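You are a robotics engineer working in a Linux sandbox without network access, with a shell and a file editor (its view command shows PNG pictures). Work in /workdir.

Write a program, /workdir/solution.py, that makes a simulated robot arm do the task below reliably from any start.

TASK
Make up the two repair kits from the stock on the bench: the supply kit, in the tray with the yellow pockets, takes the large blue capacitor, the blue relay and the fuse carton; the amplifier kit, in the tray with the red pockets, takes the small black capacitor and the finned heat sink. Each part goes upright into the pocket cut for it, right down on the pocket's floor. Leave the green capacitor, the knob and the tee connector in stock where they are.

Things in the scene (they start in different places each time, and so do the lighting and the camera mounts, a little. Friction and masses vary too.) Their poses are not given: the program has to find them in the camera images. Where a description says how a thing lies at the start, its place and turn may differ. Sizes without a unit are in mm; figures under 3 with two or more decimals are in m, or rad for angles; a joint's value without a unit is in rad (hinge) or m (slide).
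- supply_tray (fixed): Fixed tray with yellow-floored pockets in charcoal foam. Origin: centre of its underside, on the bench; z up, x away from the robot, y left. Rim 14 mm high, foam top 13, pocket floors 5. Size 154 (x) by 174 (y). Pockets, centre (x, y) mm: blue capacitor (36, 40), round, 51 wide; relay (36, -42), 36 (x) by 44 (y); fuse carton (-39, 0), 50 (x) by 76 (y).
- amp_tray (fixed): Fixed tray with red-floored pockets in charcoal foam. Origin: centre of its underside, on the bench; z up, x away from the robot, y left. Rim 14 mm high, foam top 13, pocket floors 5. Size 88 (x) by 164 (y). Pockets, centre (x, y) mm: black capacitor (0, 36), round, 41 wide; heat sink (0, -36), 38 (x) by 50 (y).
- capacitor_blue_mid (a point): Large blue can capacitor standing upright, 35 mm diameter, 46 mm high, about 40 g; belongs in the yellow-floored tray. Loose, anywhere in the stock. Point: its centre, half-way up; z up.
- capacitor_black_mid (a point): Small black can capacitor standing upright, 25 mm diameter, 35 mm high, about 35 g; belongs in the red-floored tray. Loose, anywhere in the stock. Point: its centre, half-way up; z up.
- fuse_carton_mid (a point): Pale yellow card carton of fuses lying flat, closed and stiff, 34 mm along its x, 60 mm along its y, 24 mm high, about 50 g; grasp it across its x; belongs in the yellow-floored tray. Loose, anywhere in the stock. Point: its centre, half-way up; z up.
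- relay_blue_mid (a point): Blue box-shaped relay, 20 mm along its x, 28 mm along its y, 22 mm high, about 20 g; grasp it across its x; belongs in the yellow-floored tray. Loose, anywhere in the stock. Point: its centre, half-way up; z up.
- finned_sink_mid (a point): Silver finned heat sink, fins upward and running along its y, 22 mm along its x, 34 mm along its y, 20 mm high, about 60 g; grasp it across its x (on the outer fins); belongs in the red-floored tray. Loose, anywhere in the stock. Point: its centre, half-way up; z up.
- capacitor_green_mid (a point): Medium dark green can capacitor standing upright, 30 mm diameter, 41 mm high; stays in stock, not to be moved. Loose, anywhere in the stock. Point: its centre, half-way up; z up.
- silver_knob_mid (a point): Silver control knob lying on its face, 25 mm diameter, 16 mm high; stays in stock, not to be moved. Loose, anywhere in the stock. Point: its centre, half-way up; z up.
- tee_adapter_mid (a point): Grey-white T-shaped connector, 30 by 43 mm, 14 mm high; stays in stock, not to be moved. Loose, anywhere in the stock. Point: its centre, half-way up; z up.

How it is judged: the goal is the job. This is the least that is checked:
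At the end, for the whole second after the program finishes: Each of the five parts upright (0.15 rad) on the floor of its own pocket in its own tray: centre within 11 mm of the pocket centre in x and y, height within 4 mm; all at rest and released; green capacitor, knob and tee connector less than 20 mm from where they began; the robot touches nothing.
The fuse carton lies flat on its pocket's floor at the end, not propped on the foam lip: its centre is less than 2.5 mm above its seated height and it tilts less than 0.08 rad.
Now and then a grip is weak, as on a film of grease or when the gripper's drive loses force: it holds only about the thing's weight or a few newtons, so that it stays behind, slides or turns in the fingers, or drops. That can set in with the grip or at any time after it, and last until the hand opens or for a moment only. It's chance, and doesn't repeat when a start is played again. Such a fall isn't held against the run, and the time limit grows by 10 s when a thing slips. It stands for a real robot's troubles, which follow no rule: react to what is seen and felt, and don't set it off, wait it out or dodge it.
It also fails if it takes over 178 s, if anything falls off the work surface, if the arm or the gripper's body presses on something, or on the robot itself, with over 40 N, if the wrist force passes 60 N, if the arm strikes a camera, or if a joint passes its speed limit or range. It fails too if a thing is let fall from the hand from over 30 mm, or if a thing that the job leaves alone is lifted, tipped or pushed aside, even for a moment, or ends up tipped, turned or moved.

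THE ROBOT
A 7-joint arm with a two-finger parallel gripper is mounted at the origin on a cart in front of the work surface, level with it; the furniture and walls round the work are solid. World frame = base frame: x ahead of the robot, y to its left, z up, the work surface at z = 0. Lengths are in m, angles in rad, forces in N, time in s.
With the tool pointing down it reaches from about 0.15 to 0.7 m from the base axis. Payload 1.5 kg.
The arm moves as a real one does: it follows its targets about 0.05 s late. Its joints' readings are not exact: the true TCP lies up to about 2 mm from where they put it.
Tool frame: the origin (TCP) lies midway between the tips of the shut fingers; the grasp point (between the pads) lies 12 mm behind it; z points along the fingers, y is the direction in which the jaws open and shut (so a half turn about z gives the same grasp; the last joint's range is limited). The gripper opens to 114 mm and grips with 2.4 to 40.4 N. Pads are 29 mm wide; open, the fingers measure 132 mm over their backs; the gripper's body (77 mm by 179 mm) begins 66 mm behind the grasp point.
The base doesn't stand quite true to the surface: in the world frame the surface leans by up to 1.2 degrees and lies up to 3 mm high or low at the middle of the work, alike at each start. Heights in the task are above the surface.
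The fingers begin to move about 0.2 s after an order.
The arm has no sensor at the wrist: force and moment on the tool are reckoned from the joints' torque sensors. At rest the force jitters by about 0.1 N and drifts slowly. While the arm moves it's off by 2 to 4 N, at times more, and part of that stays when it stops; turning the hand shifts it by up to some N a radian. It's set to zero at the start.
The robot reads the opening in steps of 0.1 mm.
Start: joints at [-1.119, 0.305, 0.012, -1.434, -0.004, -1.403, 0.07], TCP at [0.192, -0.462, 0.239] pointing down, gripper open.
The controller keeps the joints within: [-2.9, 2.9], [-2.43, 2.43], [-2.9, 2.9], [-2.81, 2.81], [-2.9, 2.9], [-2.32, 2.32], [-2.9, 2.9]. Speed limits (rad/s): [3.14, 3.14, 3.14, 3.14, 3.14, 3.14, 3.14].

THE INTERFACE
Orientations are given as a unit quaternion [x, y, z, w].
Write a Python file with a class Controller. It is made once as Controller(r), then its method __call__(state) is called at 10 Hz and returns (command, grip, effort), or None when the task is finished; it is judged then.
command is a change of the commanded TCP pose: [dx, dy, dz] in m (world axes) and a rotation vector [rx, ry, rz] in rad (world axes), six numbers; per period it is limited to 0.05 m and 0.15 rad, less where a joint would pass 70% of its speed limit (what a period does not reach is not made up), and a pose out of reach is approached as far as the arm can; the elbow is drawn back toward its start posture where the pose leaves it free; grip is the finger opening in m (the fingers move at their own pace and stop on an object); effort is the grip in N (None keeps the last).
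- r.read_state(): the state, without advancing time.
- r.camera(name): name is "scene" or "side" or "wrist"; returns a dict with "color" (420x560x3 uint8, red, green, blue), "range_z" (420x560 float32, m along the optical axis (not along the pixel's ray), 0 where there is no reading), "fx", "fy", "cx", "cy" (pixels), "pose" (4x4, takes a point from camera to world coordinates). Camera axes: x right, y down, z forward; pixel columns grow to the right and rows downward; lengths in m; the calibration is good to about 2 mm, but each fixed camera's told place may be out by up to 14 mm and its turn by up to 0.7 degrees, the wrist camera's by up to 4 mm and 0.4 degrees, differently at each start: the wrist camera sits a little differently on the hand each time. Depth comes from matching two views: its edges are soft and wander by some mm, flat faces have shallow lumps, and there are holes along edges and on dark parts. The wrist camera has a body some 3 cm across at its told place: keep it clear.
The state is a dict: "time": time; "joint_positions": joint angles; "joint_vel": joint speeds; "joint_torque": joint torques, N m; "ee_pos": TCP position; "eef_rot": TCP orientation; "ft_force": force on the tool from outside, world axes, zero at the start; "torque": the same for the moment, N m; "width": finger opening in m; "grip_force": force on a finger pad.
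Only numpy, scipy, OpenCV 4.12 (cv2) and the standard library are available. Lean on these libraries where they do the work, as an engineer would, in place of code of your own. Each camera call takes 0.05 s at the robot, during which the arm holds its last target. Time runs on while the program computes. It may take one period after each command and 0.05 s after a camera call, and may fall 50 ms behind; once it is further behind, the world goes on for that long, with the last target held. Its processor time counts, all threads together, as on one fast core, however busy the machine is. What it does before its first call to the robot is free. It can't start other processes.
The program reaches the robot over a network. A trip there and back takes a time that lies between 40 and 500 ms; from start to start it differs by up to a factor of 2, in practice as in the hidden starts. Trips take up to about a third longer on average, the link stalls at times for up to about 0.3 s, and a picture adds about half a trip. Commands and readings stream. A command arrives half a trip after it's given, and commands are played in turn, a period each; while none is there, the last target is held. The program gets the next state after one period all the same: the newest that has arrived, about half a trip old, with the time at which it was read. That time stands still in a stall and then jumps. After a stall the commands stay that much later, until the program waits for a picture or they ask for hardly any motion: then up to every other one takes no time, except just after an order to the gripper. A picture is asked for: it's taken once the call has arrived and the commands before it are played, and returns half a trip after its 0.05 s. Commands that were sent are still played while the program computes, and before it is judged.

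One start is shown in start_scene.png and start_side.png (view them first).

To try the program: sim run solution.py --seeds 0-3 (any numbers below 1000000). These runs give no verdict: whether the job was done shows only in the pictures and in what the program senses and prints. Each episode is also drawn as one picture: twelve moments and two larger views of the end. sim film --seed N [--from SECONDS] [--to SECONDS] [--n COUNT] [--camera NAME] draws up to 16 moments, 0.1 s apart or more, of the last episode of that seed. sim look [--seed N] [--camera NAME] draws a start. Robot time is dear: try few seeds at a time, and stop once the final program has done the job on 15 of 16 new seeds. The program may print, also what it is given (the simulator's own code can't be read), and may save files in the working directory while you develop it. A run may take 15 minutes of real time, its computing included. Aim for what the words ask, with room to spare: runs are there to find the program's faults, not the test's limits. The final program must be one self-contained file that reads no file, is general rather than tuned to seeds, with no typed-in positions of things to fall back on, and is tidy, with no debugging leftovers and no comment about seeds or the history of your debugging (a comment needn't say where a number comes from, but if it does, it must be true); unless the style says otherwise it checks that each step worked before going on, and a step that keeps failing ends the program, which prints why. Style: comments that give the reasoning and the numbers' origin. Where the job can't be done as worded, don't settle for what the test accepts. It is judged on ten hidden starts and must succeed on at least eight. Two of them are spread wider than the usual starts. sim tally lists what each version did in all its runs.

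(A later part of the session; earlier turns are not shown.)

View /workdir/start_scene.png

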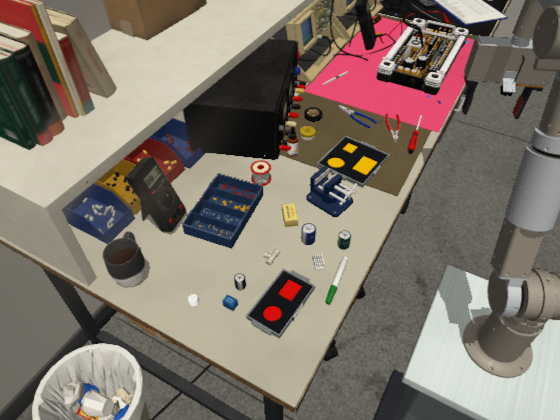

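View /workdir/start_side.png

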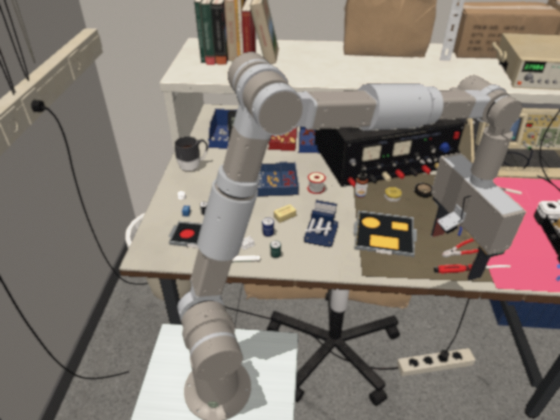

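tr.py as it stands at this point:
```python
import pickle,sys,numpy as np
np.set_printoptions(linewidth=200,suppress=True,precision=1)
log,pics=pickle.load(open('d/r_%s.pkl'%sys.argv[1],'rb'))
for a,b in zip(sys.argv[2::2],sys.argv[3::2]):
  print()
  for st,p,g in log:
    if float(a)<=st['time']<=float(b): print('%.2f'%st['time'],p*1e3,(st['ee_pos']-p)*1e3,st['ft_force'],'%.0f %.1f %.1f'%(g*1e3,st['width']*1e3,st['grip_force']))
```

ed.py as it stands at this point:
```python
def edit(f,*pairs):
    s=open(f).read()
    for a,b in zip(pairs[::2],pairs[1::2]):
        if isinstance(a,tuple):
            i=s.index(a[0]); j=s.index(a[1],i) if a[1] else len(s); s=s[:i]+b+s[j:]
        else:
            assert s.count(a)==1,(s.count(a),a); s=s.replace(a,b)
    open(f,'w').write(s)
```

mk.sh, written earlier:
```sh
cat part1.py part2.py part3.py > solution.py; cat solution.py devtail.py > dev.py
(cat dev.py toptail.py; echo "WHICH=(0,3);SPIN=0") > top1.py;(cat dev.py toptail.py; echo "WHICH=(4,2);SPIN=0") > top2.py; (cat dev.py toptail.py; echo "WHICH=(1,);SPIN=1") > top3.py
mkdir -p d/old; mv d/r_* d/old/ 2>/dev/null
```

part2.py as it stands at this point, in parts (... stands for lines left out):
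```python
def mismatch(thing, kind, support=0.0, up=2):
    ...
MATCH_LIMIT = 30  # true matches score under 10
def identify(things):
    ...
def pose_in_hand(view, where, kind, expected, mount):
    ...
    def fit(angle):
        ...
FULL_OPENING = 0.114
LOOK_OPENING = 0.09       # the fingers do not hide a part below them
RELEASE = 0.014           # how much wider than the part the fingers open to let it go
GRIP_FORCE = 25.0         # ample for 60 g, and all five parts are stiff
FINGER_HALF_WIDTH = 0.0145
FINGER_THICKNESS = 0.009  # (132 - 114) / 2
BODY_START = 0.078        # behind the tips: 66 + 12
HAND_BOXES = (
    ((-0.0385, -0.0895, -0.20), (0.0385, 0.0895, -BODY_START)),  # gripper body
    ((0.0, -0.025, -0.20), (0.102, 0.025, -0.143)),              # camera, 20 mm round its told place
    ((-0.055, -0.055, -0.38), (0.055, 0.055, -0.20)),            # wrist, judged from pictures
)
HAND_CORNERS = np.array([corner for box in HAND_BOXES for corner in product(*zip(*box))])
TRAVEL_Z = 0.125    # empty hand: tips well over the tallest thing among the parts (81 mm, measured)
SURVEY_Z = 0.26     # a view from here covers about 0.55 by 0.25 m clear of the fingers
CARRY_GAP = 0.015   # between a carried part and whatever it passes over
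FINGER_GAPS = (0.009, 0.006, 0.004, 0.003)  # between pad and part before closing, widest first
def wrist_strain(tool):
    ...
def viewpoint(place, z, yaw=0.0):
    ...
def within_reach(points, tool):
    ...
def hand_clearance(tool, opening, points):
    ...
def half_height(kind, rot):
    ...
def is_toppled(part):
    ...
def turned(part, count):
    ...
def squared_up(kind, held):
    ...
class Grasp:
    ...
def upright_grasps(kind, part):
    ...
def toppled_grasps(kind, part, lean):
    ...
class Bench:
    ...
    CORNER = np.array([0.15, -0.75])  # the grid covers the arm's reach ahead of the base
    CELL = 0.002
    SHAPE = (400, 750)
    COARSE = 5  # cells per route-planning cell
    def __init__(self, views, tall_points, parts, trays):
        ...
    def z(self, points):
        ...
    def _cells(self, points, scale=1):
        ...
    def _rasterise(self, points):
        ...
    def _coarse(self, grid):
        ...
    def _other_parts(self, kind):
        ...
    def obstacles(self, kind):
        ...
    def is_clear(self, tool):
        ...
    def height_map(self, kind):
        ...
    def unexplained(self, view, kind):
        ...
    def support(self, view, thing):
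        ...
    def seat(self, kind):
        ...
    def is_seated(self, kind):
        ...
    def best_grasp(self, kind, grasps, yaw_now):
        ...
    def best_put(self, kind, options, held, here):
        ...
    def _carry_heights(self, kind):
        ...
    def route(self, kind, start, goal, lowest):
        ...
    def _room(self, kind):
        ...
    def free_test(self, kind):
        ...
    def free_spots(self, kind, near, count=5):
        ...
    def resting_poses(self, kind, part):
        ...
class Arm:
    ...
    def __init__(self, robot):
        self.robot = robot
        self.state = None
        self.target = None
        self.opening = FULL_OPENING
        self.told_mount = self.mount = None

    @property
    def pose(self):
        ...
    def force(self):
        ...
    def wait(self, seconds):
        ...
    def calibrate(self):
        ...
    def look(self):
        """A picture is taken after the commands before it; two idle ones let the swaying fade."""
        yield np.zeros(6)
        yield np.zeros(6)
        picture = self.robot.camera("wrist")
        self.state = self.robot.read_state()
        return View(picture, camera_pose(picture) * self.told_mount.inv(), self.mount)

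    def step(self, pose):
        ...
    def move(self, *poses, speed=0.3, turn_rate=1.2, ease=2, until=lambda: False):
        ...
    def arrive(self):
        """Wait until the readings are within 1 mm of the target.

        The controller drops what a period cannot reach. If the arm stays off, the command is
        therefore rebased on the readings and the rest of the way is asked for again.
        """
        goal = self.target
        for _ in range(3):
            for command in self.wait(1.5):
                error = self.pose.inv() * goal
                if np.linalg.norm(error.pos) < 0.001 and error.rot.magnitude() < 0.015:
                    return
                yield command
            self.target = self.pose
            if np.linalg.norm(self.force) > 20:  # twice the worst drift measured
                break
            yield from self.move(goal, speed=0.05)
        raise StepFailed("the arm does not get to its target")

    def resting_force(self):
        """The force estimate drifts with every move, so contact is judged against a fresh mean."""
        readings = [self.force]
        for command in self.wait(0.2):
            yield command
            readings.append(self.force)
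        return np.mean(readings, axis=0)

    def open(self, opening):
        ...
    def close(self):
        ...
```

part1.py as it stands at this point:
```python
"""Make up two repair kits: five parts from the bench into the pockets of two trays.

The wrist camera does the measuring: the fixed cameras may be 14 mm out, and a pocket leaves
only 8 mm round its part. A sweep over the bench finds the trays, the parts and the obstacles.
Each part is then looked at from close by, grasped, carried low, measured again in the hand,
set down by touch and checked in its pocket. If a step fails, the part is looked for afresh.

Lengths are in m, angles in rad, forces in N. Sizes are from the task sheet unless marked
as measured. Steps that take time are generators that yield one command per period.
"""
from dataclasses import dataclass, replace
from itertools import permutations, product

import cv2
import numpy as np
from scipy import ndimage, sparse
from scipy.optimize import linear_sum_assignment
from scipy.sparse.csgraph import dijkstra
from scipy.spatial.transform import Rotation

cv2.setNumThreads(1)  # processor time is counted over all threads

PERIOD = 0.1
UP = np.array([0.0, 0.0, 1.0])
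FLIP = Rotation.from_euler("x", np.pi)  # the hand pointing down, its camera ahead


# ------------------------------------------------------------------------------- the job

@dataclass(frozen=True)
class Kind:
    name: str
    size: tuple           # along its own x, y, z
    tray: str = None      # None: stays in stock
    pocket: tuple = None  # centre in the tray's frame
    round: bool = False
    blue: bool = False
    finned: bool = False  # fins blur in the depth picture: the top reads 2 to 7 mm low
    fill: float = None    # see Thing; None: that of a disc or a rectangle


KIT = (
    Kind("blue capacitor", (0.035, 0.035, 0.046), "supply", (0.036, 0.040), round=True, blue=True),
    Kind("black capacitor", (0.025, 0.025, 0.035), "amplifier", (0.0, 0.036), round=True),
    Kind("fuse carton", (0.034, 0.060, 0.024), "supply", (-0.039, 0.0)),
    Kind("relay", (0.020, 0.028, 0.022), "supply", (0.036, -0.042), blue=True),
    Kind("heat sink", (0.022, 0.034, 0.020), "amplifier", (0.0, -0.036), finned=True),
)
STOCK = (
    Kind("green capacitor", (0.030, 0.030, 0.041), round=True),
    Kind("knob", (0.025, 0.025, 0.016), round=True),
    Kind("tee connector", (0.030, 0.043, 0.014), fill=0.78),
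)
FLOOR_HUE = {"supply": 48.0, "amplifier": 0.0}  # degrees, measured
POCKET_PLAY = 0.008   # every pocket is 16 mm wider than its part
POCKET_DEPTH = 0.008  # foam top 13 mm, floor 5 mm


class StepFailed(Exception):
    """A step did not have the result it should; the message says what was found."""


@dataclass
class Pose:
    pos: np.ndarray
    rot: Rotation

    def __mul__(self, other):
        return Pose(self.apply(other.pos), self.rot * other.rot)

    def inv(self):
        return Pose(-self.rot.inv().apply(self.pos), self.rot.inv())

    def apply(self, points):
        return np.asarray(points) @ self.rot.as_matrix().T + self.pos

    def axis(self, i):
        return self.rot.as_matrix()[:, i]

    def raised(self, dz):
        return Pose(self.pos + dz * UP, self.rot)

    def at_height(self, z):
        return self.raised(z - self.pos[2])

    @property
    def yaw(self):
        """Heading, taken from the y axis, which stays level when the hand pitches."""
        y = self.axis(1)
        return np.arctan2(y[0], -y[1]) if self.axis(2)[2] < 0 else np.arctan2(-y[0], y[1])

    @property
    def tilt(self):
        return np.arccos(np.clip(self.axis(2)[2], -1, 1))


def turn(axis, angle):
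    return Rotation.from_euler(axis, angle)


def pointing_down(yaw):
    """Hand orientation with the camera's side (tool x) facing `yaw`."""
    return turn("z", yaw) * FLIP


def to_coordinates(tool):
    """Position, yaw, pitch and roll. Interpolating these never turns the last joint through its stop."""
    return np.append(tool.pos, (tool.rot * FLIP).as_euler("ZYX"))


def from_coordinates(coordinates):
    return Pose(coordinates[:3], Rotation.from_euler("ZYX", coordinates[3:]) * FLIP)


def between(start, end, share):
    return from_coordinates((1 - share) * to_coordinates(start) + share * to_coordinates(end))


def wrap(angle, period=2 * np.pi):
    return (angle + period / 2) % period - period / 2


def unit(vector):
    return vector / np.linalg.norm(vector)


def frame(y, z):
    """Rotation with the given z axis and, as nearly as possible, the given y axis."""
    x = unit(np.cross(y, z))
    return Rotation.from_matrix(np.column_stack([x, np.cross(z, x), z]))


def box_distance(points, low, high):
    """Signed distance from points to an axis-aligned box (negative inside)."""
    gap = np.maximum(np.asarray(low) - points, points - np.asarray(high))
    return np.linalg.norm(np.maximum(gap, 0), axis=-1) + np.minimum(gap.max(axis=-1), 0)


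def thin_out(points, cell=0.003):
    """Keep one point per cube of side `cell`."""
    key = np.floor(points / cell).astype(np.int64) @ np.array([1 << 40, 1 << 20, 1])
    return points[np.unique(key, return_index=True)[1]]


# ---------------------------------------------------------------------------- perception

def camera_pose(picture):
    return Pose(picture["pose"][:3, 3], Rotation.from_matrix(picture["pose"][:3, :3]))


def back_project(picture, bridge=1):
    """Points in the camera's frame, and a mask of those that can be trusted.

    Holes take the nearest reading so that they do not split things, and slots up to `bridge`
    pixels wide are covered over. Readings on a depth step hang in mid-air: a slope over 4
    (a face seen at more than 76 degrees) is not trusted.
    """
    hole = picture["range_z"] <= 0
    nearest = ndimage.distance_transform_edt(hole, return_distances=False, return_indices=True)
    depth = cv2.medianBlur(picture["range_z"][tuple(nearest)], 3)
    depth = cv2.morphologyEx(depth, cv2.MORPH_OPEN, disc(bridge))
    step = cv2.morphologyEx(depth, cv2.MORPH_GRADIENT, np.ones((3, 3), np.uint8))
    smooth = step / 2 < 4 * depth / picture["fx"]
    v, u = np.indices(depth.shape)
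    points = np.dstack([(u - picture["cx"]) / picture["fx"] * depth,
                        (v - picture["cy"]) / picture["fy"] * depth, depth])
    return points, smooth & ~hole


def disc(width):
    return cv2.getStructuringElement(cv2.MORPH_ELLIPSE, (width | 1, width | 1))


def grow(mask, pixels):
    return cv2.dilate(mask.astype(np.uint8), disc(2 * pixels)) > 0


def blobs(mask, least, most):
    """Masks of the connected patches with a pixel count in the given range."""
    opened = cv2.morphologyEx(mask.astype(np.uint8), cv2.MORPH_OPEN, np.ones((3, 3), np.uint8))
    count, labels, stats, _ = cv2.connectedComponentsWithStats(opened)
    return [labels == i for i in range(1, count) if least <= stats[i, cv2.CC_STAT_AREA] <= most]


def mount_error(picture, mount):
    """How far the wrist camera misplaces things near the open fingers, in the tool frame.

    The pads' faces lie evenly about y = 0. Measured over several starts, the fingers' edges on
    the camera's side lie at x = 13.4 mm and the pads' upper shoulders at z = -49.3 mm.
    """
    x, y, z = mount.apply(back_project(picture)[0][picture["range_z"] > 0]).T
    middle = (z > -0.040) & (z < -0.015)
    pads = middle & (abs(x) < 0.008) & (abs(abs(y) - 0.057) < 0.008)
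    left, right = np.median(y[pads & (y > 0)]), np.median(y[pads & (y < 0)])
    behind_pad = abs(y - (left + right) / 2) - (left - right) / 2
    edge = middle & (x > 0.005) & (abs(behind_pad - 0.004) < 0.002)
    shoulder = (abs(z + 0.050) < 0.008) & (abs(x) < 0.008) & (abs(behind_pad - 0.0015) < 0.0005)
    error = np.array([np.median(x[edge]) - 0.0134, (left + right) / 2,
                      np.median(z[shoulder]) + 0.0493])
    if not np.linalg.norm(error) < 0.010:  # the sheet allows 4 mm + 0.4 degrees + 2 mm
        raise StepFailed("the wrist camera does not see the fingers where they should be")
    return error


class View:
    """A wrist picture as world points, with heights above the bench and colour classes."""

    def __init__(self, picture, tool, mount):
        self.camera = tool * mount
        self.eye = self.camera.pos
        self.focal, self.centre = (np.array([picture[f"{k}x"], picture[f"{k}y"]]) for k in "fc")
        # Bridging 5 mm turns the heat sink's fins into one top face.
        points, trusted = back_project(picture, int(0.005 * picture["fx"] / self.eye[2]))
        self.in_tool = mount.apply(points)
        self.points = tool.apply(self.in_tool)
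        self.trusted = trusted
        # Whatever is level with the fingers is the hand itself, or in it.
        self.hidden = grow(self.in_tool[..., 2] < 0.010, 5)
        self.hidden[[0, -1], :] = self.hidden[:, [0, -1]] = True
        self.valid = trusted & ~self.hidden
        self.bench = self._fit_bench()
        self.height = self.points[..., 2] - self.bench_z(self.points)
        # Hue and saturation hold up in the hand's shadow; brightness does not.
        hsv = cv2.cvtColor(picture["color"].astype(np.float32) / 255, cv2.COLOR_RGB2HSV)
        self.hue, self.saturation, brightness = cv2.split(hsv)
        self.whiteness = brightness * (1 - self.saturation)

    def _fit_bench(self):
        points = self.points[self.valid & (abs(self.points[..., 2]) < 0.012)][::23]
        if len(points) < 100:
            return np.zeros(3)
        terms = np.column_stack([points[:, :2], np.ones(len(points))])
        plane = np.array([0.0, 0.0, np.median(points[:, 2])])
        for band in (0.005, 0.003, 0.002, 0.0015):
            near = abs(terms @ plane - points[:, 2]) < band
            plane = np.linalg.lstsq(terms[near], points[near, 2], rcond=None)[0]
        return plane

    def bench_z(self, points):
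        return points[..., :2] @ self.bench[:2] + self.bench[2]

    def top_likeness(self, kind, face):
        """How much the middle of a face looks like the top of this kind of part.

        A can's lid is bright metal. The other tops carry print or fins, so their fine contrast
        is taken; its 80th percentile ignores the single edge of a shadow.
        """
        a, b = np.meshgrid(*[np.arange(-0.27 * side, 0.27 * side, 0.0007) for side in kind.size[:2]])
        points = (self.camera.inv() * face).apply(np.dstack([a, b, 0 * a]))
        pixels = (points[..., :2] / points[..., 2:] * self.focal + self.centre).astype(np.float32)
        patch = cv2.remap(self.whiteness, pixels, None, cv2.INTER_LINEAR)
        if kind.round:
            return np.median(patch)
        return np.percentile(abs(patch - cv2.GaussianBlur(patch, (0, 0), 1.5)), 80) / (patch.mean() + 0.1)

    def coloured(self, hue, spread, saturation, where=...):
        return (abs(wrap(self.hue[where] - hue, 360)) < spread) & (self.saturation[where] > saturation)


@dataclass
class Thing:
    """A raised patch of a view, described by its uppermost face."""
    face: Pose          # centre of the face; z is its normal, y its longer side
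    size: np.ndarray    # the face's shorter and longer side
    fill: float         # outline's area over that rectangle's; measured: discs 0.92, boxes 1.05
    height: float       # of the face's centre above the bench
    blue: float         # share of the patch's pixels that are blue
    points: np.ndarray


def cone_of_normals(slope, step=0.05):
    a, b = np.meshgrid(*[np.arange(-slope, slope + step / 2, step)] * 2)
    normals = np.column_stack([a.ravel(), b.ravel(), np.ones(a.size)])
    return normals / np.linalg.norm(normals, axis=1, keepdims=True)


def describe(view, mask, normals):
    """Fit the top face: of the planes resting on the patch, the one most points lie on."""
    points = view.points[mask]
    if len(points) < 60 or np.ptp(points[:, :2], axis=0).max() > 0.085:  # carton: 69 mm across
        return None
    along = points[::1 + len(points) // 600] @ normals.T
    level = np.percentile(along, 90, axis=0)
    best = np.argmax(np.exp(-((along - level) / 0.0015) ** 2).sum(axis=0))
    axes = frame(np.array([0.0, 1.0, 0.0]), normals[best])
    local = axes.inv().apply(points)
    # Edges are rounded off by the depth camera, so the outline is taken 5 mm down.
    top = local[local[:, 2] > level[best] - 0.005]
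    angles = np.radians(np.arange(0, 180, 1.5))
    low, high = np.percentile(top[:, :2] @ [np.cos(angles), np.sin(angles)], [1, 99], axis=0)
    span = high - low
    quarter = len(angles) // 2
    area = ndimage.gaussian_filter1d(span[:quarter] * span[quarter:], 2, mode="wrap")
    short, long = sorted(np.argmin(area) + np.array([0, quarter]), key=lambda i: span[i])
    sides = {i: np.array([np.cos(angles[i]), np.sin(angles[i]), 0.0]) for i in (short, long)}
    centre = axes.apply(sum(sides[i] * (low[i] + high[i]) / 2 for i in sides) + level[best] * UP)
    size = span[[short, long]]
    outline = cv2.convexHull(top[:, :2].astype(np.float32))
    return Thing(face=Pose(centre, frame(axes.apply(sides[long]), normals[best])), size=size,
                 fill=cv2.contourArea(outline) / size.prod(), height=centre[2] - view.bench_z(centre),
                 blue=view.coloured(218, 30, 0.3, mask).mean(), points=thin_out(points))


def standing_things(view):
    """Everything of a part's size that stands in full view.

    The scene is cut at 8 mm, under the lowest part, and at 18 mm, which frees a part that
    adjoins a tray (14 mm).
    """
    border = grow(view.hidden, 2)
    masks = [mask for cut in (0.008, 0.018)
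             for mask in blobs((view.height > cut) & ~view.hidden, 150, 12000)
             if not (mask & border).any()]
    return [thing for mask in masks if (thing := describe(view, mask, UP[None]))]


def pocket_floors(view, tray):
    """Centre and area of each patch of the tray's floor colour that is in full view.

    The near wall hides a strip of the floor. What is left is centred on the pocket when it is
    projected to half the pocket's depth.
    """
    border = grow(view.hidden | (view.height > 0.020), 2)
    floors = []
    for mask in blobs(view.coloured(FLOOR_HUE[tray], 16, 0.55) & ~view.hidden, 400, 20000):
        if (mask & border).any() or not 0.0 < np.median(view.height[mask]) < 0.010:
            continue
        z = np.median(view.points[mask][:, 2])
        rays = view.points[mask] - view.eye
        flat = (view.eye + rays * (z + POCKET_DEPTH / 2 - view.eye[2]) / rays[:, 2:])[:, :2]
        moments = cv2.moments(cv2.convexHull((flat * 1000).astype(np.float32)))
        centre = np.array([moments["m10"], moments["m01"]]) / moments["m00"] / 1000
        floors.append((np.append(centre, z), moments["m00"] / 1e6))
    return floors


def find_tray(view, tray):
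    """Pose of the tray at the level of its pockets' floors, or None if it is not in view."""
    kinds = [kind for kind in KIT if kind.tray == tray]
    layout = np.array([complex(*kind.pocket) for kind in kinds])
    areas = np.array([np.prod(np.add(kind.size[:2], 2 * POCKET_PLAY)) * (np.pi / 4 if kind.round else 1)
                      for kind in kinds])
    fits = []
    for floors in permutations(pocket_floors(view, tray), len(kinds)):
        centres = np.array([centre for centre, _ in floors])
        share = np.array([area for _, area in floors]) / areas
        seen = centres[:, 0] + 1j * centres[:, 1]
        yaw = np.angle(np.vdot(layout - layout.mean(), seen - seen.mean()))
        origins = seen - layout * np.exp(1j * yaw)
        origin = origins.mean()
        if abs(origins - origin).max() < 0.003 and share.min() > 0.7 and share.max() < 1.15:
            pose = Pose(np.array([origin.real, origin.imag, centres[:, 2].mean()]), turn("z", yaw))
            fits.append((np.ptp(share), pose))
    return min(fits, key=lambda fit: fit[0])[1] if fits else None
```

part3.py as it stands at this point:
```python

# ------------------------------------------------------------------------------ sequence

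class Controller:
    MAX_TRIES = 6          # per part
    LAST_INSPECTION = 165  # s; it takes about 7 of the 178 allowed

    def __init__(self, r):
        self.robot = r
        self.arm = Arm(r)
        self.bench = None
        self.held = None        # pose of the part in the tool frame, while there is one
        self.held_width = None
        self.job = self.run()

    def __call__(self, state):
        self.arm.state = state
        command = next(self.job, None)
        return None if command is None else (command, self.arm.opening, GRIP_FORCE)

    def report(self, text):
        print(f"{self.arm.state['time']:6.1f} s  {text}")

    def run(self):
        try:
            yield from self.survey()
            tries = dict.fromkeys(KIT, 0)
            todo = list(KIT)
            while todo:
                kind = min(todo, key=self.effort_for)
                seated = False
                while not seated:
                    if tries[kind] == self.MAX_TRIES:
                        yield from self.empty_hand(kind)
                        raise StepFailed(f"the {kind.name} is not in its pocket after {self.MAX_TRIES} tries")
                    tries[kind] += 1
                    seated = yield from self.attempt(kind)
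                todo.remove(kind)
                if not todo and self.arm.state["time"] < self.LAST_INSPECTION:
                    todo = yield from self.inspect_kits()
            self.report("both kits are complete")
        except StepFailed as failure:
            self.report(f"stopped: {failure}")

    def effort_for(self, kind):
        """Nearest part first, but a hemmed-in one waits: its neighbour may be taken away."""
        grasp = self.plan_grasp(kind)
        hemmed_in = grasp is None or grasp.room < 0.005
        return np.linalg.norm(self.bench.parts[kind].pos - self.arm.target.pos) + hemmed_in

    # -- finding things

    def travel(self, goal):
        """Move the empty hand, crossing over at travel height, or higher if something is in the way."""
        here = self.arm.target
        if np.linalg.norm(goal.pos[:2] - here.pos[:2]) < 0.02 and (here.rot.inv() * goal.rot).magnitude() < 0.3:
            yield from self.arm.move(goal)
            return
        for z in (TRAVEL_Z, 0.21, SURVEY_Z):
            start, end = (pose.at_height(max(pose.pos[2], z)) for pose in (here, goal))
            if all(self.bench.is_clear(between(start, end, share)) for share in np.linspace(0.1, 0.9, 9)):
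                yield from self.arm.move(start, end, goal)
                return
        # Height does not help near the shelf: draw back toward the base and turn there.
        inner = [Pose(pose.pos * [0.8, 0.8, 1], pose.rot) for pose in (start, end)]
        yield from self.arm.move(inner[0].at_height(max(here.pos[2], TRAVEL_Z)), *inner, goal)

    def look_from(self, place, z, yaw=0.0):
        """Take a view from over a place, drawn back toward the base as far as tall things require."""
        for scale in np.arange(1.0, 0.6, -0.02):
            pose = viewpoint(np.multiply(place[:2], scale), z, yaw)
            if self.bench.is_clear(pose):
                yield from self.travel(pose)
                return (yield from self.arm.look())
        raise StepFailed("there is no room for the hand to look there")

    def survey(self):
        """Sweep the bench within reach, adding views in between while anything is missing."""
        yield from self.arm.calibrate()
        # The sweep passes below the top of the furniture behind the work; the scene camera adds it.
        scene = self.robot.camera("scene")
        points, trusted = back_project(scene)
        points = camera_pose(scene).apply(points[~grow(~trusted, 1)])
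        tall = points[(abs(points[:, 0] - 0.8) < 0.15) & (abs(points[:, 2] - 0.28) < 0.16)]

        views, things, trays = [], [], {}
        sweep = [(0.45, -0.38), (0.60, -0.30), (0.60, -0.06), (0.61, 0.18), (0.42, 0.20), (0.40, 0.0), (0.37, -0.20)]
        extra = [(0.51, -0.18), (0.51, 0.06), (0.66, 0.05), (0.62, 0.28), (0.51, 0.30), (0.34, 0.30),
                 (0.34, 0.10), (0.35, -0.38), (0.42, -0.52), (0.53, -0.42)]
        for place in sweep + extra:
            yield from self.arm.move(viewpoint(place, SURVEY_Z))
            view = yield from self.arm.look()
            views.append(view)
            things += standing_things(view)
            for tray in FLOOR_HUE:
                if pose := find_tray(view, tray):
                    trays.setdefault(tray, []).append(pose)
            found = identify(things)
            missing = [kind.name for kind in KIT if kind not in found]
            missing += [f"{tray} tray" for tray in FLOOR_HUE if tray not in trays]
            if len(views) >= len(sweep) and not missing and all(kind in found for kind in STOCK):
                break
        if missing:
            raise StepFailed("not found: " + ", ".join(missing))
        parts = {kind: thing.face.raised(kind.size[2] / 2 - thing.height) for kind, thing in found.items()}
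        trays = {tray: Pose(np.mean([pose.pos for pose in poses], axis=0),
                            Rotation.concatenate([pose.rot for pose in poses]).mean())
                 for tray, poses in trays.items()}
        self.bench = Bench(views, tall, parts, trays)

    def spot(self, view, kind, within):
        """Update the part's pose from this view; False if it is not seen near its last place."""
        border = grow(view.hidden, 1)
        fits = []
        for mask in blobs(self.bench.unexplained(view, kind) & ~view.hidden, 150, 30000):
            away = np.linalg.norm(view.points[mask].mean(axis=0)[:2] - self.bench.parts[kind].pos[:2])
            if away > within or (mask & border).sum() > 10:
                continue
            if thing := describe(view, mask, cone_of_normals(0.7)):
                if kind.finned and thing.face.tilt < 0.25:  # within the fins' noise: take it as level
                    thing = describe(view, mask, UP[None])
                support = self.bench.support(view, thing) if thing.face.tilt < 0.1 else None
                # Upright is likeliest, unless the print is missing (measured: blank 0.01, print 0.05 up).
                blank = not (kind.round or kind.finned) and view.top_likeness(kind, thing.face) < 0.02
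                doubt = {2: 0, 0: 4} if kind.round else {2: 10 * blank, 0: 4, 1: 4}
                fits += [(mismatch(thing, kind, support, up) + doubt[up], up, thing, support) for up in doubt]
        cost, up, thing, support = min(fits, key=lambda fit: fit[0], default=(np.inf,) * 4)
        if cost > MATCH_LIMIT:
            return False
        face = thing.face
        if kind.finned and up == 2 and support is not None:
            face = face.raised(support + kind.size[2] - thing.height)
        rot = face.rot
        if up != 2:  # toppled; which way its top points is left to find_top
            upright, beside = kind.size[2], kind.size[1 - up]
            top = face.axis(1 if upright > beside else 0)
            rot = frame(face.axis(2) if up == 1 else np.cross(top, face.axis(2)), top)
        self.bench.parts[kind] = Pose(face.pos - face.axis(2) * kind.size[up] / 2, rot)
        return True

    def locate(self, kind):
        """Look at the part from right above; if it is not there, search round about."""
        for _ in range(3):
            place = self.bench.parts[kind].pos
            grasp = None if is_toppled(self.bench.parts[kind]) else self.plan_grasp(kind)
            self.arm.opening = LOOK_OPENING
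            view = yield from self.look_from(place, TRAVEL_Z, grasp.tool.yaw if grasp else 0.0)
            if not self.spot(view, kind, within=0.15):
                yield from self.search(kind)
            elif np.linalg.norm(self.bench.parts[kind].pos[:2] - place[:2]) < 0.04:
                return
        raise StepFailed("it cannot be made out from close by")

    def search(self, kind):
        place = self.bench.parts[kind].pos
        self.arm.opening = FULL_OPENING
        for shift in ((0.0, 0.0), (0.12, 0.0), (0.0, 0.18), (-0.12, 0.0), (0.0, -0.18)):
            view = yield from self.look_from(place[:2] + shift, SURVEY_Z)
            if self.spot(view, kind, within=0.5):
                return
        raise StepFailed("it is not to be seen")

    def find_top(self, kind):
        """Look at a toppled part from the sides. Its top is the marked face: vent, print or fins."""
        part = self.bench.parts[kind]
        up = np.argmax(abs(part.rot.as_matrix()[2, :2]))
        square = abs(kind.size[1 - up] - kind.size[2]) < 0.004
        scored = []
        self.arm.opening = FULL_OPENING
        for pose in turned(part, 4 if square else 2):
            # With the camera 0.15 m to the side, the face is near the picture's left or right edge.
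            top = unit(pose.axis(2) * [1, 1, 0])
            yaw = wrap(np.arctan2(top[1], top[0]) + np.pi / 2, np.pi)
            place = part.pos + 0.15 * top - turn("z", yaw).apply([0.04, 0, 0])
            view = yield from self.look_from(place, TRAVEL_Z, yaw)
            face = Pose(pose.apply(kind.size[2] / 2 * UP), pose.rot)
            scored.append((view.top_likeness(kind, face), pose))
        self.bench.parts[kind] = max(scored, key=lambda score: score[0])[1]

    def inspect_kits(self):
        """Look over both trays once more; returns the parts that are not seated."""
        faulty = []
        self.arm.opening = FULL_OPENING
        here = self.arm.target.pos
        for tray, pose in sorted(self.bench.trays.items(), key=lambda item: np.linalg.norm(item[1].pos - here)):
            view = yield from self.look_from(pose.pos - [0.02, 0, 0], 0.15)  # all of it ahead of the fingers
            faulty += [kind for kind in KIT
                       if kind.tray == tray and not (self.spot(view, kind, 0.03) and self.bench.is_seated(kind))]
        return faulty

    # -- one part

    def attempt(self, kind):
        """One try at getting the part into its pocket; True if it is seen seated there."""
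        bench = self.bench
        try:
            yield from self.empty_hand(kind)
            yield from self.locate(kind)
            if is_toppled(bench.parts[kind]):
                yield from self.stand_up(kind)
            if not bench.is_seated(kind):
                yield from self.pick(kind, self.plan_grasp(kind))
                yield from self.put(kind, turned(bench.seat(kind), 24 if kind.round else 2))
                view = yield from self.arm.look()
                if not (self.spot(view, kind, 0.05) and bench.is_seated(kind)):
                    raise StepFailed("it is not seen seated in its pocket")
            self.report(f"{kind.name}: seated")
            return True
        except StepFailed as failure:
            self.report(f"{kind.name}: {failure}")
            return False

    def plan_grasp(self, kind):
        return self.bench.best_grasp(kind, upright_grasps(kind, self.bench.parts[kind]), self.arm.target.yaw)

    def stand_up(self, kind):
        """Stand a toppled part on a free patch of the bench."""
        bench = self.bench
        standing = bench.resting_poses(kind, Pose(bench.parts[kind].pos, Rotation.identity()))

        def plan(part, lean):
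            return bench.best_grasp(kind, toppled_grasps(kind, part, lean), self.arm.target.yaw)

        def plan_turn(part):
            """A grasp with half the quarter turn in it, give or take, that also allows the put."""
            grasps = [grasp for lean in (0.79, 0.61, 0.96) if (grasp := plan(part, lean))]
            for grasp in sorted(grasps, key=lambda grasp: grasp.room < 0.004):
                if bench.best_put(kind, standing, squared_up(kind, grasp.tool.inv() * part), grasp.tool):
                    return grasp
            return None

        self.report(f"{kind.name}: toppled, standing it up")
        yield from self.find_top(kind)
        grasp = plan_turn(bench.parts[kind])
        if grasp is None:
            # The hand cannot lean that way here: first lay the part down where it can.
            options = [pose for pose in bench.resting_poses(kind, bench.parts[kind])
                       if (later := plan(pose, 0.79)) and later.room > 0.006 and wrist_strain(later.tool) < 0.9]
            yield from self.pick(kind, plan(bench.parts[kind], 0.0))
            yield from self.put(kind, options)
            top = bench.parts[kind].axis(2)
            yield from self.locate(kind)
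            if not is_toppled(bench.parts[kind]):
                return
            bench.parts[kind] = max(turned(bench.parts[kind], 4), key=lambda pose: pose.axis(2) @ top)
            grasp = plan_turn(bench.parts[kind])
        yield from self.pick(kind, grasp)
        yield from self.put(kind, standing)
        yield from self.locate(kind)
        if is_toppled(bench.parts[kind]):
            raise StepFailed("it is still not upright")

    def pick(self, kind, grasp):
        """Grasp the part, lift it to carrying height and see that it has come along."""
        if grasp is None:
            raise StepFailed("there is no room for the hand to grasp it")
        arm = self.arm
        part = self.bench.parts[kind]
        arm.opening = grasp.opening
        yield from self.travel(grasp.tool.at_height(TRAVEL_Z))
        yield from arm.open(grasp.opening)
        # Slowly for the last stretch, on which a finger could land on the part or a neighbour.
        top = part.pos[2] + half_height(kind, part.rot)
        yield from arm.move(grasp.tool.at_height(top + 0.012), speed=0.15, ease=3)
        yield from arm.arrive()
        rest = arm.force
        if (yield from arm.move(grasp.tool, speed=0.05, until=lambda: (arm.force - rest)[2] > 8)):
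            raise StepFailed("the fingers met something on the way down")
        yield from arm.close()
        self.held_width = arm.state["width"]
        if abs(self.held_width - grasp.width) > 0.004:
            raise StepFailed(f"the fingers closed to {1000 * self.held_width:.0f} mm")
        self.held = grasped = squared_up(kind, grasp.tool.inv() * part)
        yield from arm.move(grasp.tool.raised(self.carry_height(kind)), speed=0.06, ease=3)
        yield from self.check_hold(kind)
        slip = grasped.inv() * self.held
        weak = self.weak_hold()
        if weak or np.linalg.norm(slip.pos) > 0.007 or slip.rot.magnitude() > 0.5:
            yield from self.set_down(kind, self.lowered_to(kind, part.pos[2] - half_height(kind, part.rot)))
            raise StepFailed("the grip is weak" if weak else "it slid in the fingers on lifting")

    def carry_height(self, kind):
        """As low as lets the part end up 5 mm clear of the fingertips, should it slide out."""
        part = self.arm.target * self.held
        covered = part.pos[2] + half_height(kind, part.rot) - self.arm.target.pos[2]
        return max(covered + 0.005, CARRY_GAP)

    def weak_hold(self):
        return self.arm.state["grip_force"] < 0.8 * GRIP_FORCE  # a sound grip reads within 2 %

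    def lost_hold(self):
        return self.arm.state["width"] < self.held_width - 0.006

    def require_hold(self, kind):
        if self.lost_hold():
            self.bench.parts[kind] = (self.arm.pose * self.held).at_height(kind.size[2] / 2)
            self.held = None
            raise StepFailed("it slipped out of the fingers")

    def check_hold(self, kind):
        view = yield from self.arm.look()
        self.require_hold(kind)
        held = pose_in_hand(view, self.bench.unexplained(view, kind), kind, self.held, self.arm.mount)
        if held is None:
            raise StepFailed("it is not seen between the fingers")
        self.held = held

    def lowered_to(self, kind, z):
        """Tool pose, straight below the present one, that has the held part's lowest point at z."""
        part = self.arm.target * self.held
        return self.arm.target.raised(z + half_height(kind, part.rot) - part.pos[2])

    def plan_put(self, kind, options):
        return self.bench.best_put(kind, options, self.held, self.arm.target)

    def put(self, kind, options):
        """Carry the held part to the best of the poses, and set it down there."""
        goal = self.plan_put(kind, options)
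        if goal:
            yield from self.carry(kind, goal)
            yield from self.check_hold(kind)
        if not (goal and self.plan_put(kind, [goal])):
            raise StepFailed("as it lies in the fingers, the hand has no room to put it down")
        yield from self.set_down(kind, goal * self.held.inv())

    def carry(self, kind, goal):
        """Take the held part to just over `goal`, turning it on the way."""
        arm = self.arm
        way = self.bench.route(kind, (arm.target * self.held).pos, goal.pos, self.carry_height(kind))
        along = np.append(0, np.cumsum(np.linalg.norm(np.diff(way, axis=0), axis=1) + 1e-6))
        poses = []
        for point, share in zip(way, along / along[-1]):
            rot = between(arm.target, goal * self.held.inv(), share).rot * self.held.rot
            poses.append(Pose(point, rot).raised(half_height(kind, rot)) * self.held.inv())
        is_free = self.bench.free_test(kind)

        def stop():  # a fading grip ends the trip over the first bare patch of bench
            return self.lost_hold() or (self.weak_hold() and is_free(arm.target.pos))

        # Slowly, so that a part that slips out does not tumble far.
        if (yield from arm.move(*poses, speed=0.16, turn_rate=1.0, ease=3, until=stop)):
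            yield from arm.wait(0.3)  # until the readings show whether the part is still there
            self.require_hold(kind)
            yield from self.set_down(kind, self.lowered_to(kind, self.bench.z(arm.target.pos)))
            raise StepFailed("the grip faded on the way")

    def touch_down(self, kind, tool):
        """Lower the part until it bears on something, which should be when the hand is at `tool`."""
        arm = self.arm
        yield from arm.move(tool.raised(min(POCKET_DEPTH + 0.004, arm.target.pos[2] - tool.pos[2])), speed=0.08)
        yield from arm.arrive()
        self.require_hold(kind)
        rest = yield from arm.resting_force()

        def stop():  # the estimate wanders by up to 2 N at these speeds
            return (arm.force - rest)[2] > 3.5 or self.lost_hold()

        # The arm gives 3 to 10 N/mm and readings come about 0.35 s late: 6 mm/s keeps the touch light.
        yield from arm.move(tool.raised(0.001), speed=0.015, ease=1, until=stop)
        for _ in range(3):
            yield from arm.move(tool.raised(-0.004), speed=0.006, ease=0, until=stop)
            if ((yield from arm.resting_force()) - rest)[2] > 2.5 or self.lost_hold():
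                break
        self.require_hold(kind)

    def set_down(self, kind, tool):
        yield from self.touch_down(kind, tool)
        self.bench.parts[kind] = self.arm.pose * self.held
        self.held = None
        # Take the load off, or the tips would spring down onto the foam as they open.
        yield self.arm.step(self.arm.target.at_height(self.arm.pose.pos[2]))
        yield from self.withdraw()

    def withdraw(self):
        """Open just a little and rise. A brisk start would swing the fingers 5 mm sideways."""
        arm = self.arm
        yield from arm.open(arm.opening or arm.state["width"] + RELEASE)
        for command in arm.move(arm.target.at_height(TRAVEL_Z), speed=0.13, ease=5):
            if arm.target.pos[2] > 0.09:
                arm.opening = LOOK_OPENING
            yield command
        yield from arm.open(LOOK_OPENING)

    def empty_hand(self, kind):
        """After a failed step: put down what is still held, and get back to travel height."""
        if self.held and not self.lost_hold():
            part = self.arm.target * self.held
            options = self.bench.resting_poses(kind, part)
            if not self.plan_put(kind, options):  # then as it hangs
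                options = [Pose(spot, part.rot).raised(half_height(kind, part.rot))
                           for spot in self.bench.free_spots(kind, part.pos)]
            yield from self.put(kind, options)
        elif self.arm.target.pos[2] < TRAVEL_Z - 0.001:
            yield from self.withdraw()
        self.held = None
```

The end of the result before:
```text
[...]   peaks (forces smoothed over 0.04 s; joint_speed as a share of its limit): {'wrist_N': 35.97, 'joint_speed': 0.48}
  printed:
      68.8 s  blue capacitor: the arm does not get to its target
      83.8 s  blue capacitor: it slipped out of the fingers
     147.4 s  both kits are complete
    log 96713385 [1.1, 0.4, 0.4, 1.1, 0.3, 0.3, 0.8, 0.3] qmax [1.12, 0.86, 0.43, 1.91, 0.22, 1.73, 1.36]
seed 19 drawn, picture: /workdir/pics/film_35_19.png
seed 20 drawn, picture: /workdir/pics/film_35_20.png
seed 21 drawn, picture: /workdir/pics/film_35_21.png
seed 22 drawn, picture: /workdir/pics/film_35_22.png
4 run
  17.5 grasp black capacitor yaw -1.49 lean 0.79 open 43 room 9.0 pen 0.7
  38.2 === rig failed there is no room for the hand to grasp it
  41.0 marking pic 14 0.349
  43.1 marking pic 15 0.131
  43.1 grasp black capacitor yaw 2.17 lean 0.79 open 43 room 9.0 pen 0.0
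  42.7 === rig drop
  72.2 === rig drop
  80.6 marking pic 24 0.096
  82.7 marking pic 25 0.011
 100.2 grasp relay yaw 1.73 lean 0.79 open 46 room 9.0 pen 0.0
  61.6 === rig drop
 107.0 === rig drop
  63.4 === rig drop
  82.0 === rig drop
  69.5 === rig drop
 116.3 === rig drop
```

```bash
cd /workdir; sed -n '/ 5[6-9]\.[0-9] /,/ 90\./p' d/r_96713385.txt | head -20; python3 tr.py 96713385 63 69.5 | awk 'NR%2==0'; sed -n '/72.2 ===/,$p' d/r_96713097.txt | head -24; sim film --seed 22 --from 63 --to 71 --n 12 --camera wrist
```

```text
  57.4 spot pic 17 blue capacitor True [516.7   1.1  23.2] moved [-1.8  0.8 -0.9] tilt 0.00 mark 0.43 cost 0.6
  57.4 grasp blue capacitor yaw -1.26 lean 0.00 open 53 room 9.0 pen 0.0
  63.4 hold pic 18 blue capacitor [-0.5  0.  -1.4] d [-0.5  0.  -0.4] ang 0.00 w 34.5 F 25.0
  63.4 === rig drop
  68.8 ## blue capacitor: the arm does not get to its target
  72.8 spot pic 19 blue capacitor True [509.9   6.2  23.2] moved [-6.7  5.2  0. ] tilt 0.00 mark 0.41 cost 0.1
  72.8 grasp blue capacitor yaw -1.20 lean 0.00 open 53 room 9.0 pen 0.0
  81.7 hold pic 20 blue capacitor [-1.7  0.  -0.5] d [-1.7  0.   0.5] ang 0.00 w 34.5 F 25.0
  82.0 === rig drop
  83.8 ## blue capacitor: it slipped out of the fingers
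  87.8 spot pic 21 blue capacitor True [521.9  -8.2  23.4] moved [-28.8  31.6   0.4] tilt 0.00 mark 0.69 cost 0.4
  89.1 spot pic 22 blue capacitor True [521.5  -8.2  23.3] moved [-0.5  0.1 -0.1] tilt 0.00 mark 0.43 cost 0.4
  89.1 grasp blue capacitor yaw -1.20 lean 0.00 open 53 room 9.0 pen 0.0
  95.2 hold pic 23 blue capacitor [-1.3  0.  -0.4] d [-1.3  0.   0.6] ang 0.00 w 34.5 F 25.0
  99.2 hold pic 24 blue capacitor [-1.2  0.  -0.3] d [0.  0.  0.1] ang 0.00 w 34.5 F 25.0
 102.8 touch blue capacitor -1.3 F 5.8
 106.3 spot pic 25 blue capacitor True [ 525.7 -331.6   27. ] moved [-0.3 -0.7  0.4] tilt 0.00 mark 0.60 cost 1.0 SEAT [-0.  -0.7 -0.9] yaw 0.00
 106.3 ## blue capacitor: seated
 109.1 spot pic 26 heat sink True [569.7 123.2  11.6] moved [-0.2 -0.1 -0.7] tilt 0.00 mark 0.07 cost 0.1
 109.1 grasp heat sink yaw 0.79 lean 0.00 open 40 room 9.0 pen 0.0
63.56 [519.5  -1.5  51.4] [-3.   2.8 -0.4] [-1.4 -0.2 -0.7] 0 34.5 25.0
63.74 [531.  -12.3  51.7] [-14.4  13.5  -0.8] [-1.5 -0.4 -0.8] 0 34.5 25.0
63.95 [540.2 -21.2  51.9] [-20.8  21.1   1.7] [ 0.2 -0.1 -0.7] 0 36.0 0.0
64.17 [540.2 -21.2  51.9] [-12.3  12.    1.2] [-0.2 -1.2  0.3] 0 37.4 0.0
64.38 [540.2 -21.2  48.4] [ 1.2 -6.7  4.2] [-0.2 -2.4  1.3] 0 29.7 0.0
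64.55 [540.2 -21.2  39. ] [ 1.5  1.9 13. ] [-0.9  0.2  0.3] 0 10.4 0.0
64.78 [540.2 -21.2  34.8] [ 2.6  0.2 15.2] [-1.  -1.   0.2] 0 0.4 0.0
64.97 [540.2 -21.2  34.7] [ 2.4 -0.1 10.2] [-0.6 -0.5 18. ] 0 0.4 8.1
65.17 [540.2 -21.2  34.7] [ 9.  -9.4  9.3] [ 1.6 -4.6 16.5] 0 0.4 8.1
65.38 [540.2 -21.2  34.7] [ 9.1 -9.7  9.1] [ 2.1 -4.  20.8] 0 0.4 9.6
65.58 [540.2 -21.2  34.7] [ 9.1 -9.8  9.1] [ 2.3 -3.5 18.5] 0 0.4 9.5
65.77 [540.2 -21.2  34.7] [ 9.1 -9.7  9.1] [ 2.5 -3.8 18. ] 0 0.4 9.5
65.97 [540.2 -21.2  34.7] [ 9.1 -9.8  9.1] [ 2.7 -3.7 17.8] 0 0.4 9.5
66.17 [540.2 -21.2  34.7] [ 9.  -9.9  9.1] [ 2.5 -3.1 18.2] 0 0.4 9.3
66.38 [540.2 -21.2  34.7] [  9.  -10.    9.1] [ 2.4 -3.1 17.8] 0 0.4 9.3
66.58 [548.  -29.9  42.5] [ 1.2 -1.4  1.2] [ 2.2 -3.2 18. ] 0 0.4 9.2
66.77 [543.9 -25.4  38.4] [ 5.3 -6.   5.4] [ 2.4 -2.9 18. ] 0 0.4 9.2
66.98 [540.7 -21.8  35.2] [ 8.6 -9.7  8.4] [ 2.4 -4.2 21.2] 0 0.4 10.1
67.16 [540.2 -21.2  34.7] [10.7 -9.7  8.8] [ 1.  -4.4 23.6] 0 0.4 11.3
67.38 [540.2 -21.2  34.7] [10.5 -9.6  8.5] [ 2.4 -6.2 30.9] 0 0.4 15.2
67.58 [540.2 -21.2  34.7] [10.4 -9.2  8.5] [ 3.2 -6.5 32.1] 0 0.4 15.9
67.78 [540.2 -21.2  34.7] [10.4 -9.2  8.5] [ 3.3 -6.5 32.2] 0 0.4 16.0
67.97 [540.2 -21.2  34.7] [10.4 -9.2  8.5] [ 3.  -6.8 32.1] 0 0.4 16.0
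68.18 [540.2 -21.2  34.7] [10.4 -9.1  8.5] [ 3.1 -6.5 32.1] 0 0.4 16.1
68.35 [540.2 -21.2  34.7] [10.4 -9.1  8.5] [ 3.  -6.7 32. ] 0 0.4 16.1
68.57 [540.2 -21.2  34.7] [10.4 -9.1  8.5] [ 3.1 -6.7 32.1] 0 0.4 16.1
68.78 [550.6 -30.3  43.1] [0. 0. 0.] [ 3.  -6.6 32.4] 14 0.4 16.1
68.92 [550.6 -30.3  43.1] [0.  0.1 0. ] [ 3.2 -6.6 33.1] 14 0.4 16.3
69.17 [550.6 -30.3  43.1] [0.  0.2 0. ] [ 2.8 -6.3 33.5] 14 0.4 16.3
69.38 [550.6 -30.3  43.1] [0.5 0.9 0.2] [ 4.5 -4.3 34.4] 14 6.6 17.5
  72.2 === rig drop
  73.4 ## relay: it slipped out of the fingers
  77.4 spot pic 22 relay True [432.8 -99.7   9. ] moved [49.2 62.9 -2. ] tilt 1.57 mark 0.03 cost 0.5
  78.8 spot pic 23 relay True [432.6 -99.8   8.9] moved [-0.2 -0.1 -0.1] tilt 1.57 mark 0.03 cost 0.1
  78.8 ## relay: toppled, standing it up
  80.6 marking pic 24 0.096
  82.7 marking pic 25 0.011
  82.7 grasp relay yaw -1.44 lean 0.00 open 46 room 9.0 pen 0.0
  90.3 hold pic 26 relay [ 0.7  0.  -7.3] d [ 0.7  0.  -1.3] ang 0.00 w 27.8 F 25.0
  92.3 hold pic 27 relay [ 0.6  0.  -7.3] d [-0.1  0.  -0. ] ang -0.02 w 27.8 F 25.0
  95.0 touch relay 0.4 F 7.7
 100.2 spot pic 28 relay True [493.8 -14.8   9.8] moved [-1.2  0.1 -0.4] tilt 1.57 mark 0.04 cost 0.2
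 100.2 grasp relay yaw 1.73 lean 0.79 open 46 room 9.0 pen 0.0
 106.9 hold pic 29 relay [-0.2  0.   4.6] d [-0.2  0.  -1.5] ang 0.00 w 27.4 F 25.0
 109.8 hold pic 30 relay [0.1 0.  4.5] d [ 0.3  0.  -0.1] ang 0.00 w 27.4 F 25.0
 113.4 touch relay 1.6 F 7.0
 118.7 spot pic 31 relay True [494.  -15.3  11.2] moved [-1.3  0.8 -1.3] tilt 0.00 mark 0.18 cost 0.5
 118.7 grasp relay yaw 0.05 lean 0.00 open 38 room 8.9 pen 1.3
 124.5 hold pic 32 relay [0.7 0.  1. ] d [ 0.7  0.  -1.5] ang 0.00 w 19.8 F 25.0
 130.2 hold pic 33 relay [0.8 0.  1.2] d [0.1 0.  0.2] ang 0.00 w 19.8 F 25.0
 133.0 touch relay 1.9 F 4.3
 136.6 spot pic 34 relay True [ 573.3 -458.    14.9] moved [ 0.2  0.4 -0.5] tilt 0.00 mark 0.23 cost 2.0 SEAT [0.5 0.2 1.4] yaw 0.02
 136.6 ## relay: seated
 139.3 spot pic 35 black capacitor True [436.6  29.2  16.5] moved [2.4 0.6 0.3] tilt 0.07 mark 0.55 cost 0.4
picture: /workdir/pics/part_0_22.png
```

```bash
cd /workdir; python3 - <<'E'
from ed import edit
edit('part2.py',
('        goal = self.target\n        for _ in range(3)','    def resting_force'),
'''        goal = self.target
        for _ in range(3):
            for command in self.wait(1.5):
                error = self.pose.inv() * goal
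                if np.linalg.norm(error.pos) < 0.001 and error.rot.magnitude() < 0.015:
                    return
                if self.is_pressing():
                    yield self.step(goal.at_height(min(self.pose.pos[2], goal.pos[2] + 0.02)))
                    raise StepFailed("the hand met something on the way down")
                yield command
            self.target = self.pose
            yield from self.move(goal, speed=0.05)
        raise StepFailed("the arm does not get to its target")

    def is_pressing(self):
        """8 N more from below than at the last picture: twice the estimate's error in motion."""
        return (self.force - self.free_force)[2] > 8

''',
'''        self.told_mount = self.mount = None
''','''        self.told_mount = self.mount = None
        self.free_force = np.zeros(3)
''',
'''        self.state = self.robot.read_state()
''','''        self.state = self.robot.read_state()
        self.free_force = self.force
''')
edit('part1.py',"not 0.0 < np.median","not -0.002 < np.median")
edit('part3.py',
'''            yield from arm.wait(0.3)  # until the readings show whether the part is still there
            self.require_hold(kind)
''','''            yield from arm.wait(0.3)  # if it has already gone, the fingers need this long to shut
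            yield from self.check_hold(kind)
''',
'''        rest = arm.force
        if (yield from arm.move(grasp.tool, speed=0.05, until=lambda: (arm.force - rest)[2] > 8)):''',
'''        if (yield from arm.move(grasp.tool, speed=0.05, until=arm.is_pressing)):''',
'''        yield from arm.move(tool.raised(min(POCKET_DEPTH + 0.004, arm.target.pos[2] - tool.pos[2])), speed=0.08)
        yield from arm.arrive()
        self.require_hold(kind)
''','''        over_lip = tool.raised(min(POCKET_DEPTH + 0.004, arm.target.pos[2] - tool.pos[2]))
        yield from arm.move(over_lip, speed=0.06, until=self.lost_hold)
        self.require_hold(kind)
        yield from arm.arrive()
''')
s=open('toptail.py').read().replace("(0.,))","0.)");open('toptail.py','w').write(s)
E
cat > plantail.py <<'E'

_D=Controller
class Controller(_D):
    def run(s):
        try: yield from s.survey()
        except StepFailed as e: print('FAIL',e); return
        o=[]
        for k in KIT:
            g=s.plan_grasp(k); p=s.bench.parts[k]
            if not g: o.append('NOGRASP %s'%k.name); continue
            ok=s.bench.best_put(k,turned(s.bench.seat(k),24 if k.round else 2),squared_up(k,g.tool.inv()*p),g.tool)
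            w=s.bench.route(k,p.pos,s.bench.seat(k).pos,.016)
            o.append('%.0f/%.0f/%.0f%s'%(g.room*1e3,g.penalty*1e3,w[:,2].max()*1e3,'' if ok else ' NOPUT'))
        print('PLAN views',len(s.robot.pics)-2,*o)
E
echo 'cat dev.py plantail.py > plan.py' >> mk.sh; rm d/old/*.pkl; sh mk.sh; sim run plan.py --seeds 100-127 | grep -E "^seed.*:.*(ran|stop)|PLAN|FAIL|log|Error" | sed 's/qmax.*//; s/, [0-9.]* s of it.*//' | paste - - -
```

```text
seed 100: ran (17.39 s	    PLAN views 7 9/0/31 9/0/96 9/0/31 9/0/31 9/0/36	    log 725797 [0.2, 0.3, 0.7, 0.5, 1.6, 0.1, 0.7, 1.6] 
seed 101: ran (16.14 s	    PLAN views 7 9/0/118 9/0/37 9/3/91 9/0/118 9/0/31	    log 725816 [0.3, 0.6, 0.6, 0.3, 0.9, 0.2, 0.9, 0.3] 
seed 102: ran (15.88 s	    PLAN views 7 9/0/38 9/0/117 9/0/30 9/1/59 9/0/117	    log 725794 [0.1, 0.1, 1.3, 0.2, 0.2, 0.1, 0.8, 0.2] 
seed 103: ran (16.45 s	    PLAN views 7 9/0/96 9/0/31 9/1/29 4/0/123 9/0/34	    log 725804 [0.5, 0.2, 0.8, 0.3, 0.6, 0.7, 0.8, 0.4] 
seed 104: ran (17.31 s	    PLAN views 7 9/0/32 9/0/119 9/0/32 9/0/32 9/0/38	    log 986616 [0.2, 0.5, 1.3, 0.4, 3.8, 0.5, 0.7, 2.7] 
seed 105: ran (17.4 s	    PLAN views 7 9/0/39 9/0/39 9/0/30 9/0/53 9/0/38	    log 1006847 [0.2, 0.4, 0.7, 0.8, 0.2, 0.2, 0.3, 0.4] 
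seed 106: ran (15.75 s	    PLAN views 7 9/0/97 9/0/37 9/0/31 2/3/97 9/0/52	    log 1012028 [0.3, 0.5, 0.8, 0.4, 2.1, 0.2, 0.4, 0.4] 
seed 107: ran (16.52 s	    PLAN views 7 9/0/36 9/3/70 9/0/31 4/3/57 9/0/32	    log 1075504 [1.1, 0.1, 0.8, 0.8, 0.9, 0.0, 0.2, 0.4] 
seed 108: ran (17.02 s	    PLAN views 7 9/0/31 9/0/38 9/0/32 9/1/39 9/0/38	    log 1246441 [0.1, 0.7, 0.6, 1.2, 0.4, 0.3, 0.9, 0.3] 
seed 109: ran (16.96 s	    PLAN views 7 9/0/96 9/0/41 6/3/96 9/0/35 9/0/36	    log 1278106 [0.4, 0.3, 0.9, 1.0, 0.7, 0.2, 0.7, 0.2] 
seed 110: ran (16.24 s	    PLAN views 7 9/0/96 9/0/31 9/0/96 9/0/118 9/0/30	    log 1333482 [0.4, 0.3, 1.4, 0.4, 0.6, 0.3, 0.5, 2.3] 
seed 111: ran (17.48 s	    PLAN views 7 9/0/36 9/0/112 9/0/30 9/0/29 9/0/30	    log 1339784 [0.4, 0.2, 0.5, 0.4, 0.8, 0.3, 1.0, 0.2] 
seed 112: ran (16.37 s	    PLAN views 7 9/0/30 9/0/89 9/0/30 9/3/34 9/0/28	    log 1513577 [0.4, 0.7, 1.2, 0.8, 0.5, 0.4, 0.6, 0.1] 
seed 113: ran (17.21 s	    PLAN views 7 9/0/29 9/0/90 9/0/37 9/0/61 9/0/29	    log 1537450 [0.2, 0.1, 1.0, 0.9, 1.4, 0.2, 0.7, 0.3] 
seed 114: ran (17.06 s	    PLAN views 7 9/0/98 9/0/32 5/3/61 9/4/40 9/0/32	    log 1583139 [0.4, 0.7, 1.0, 1.2, 0.6, 0.2, 1.1, 2.4] 
seed 115: ran (15.87 s	    PLAN views 7 9/0/118 9/0/31 9/0/91 9/0/91 9/0/38	    log 1598229 [0.1, 0.3, 0.6, 1.2, 1.4, 0.8, 1.4, 0.4] 
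seed 116: ran (16.34 s	    PLAN views 7 9/0/39 9/0/28 9/0/30 9/0/30 7/0/96	    log 1782577 [0.5, 0.3, 0.9, 0.8, 0.7, 0.2, 2.0, 0.1] 
seed 117: ran (17.22 s	    PLAN views 7 9/0/35 9/0/36 8/1/56 9/0/32 8/0/55	    log 1795253 [0.5, 0.6, 0.6, 0.6, 1.0, 0.1, 0.9, 0.4] 
seed 118: ran (16.62 s	    PLAN views 7 9/0/39 9/0/35 9/0/32 9/3/108 9/0/62	    log 1829917 [1.0, 0.2, 1.2, 0.8, 0.5, 0.4, 0.9, 0.1] 
seed 119: ran (34.43 s	    PLAN views 17 9/0/32 9/0/35 8/10/127 9/0/32 9/0/51	    log 1856109 [0.2, 0.1, 0.6, 0.6, 0.5, 0.2, 0.1, 0.1] 
seed 120: ran (15.91 s	    PLAN views 7 9/0/30 9/0/117 9/1/30 9/0/30 9/0/117	    log 2069868 [0.3, 0.2, 0.8, 0.7, 2.3, 0.2, 0.3, 0.2] 
seed 121: ran (16.68 s	    PLAN views 7 9/0/31 9/0/97 3/3/31 9/1/31 9/1/96	    log 2098283 [0.7, 0.2, 1.3, 0.8, 0.7, 0.4, 0.5, 0.4] 
seed 122: ran (16.31 s	    PLAN views 7 9/0/31 9/0/96 9/0/31 9/0/55 8/0/96	    log 2111482 [0.7, 0.4, 0.5, 0.6, 1.2, 0.3, 0.8, 3.0] 
seed 123: ran (16.41 s	    PLAN views 7 9/0/124 9/0/129 9/0/124 9/0/33 9/0/29	    log 2398628 [0.3, 0.3, 0.8, 1.7, 0.2, 0.3, 0.4, 0.1] 
seed 124: ran (16.43 s	    PLAN views 7 9/0/96 9/0/62 9/3/90 9/0/90 9/0/38	    log 2420136 [0.7, 0.4, 1.1, 0.6, 1.2, 0.5, 1.0, 0.4] 
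seed 125: ran (15.91 s	    PLAN views 7 9/0/31 9/0/96 9/0/55 9/0/32 9/0/31	    log 2427913 [0.1, 0.8, 0.3, 0.8, 0.4, 0.1, 0.1, 0.1] 
seed 126: ran (16.32 s	    PLAN views 7 9/0/32 9/0/32 8/0/57 9/4/36 9/0/96	    log 2491015 [0.7, 0.4, 0.7, 1.0, 1.8, 0.3, 0.2, 0.5] 
seed 127: ran (16.99 s	    PLAN views 7 9/0/31 9/0/114 9/8/123 9/0/30 8/0/30	    log 2680625 [2.0, 0.1, 0.2, 0.8, 1.1, 0.6, 0.7, 0.2]
```

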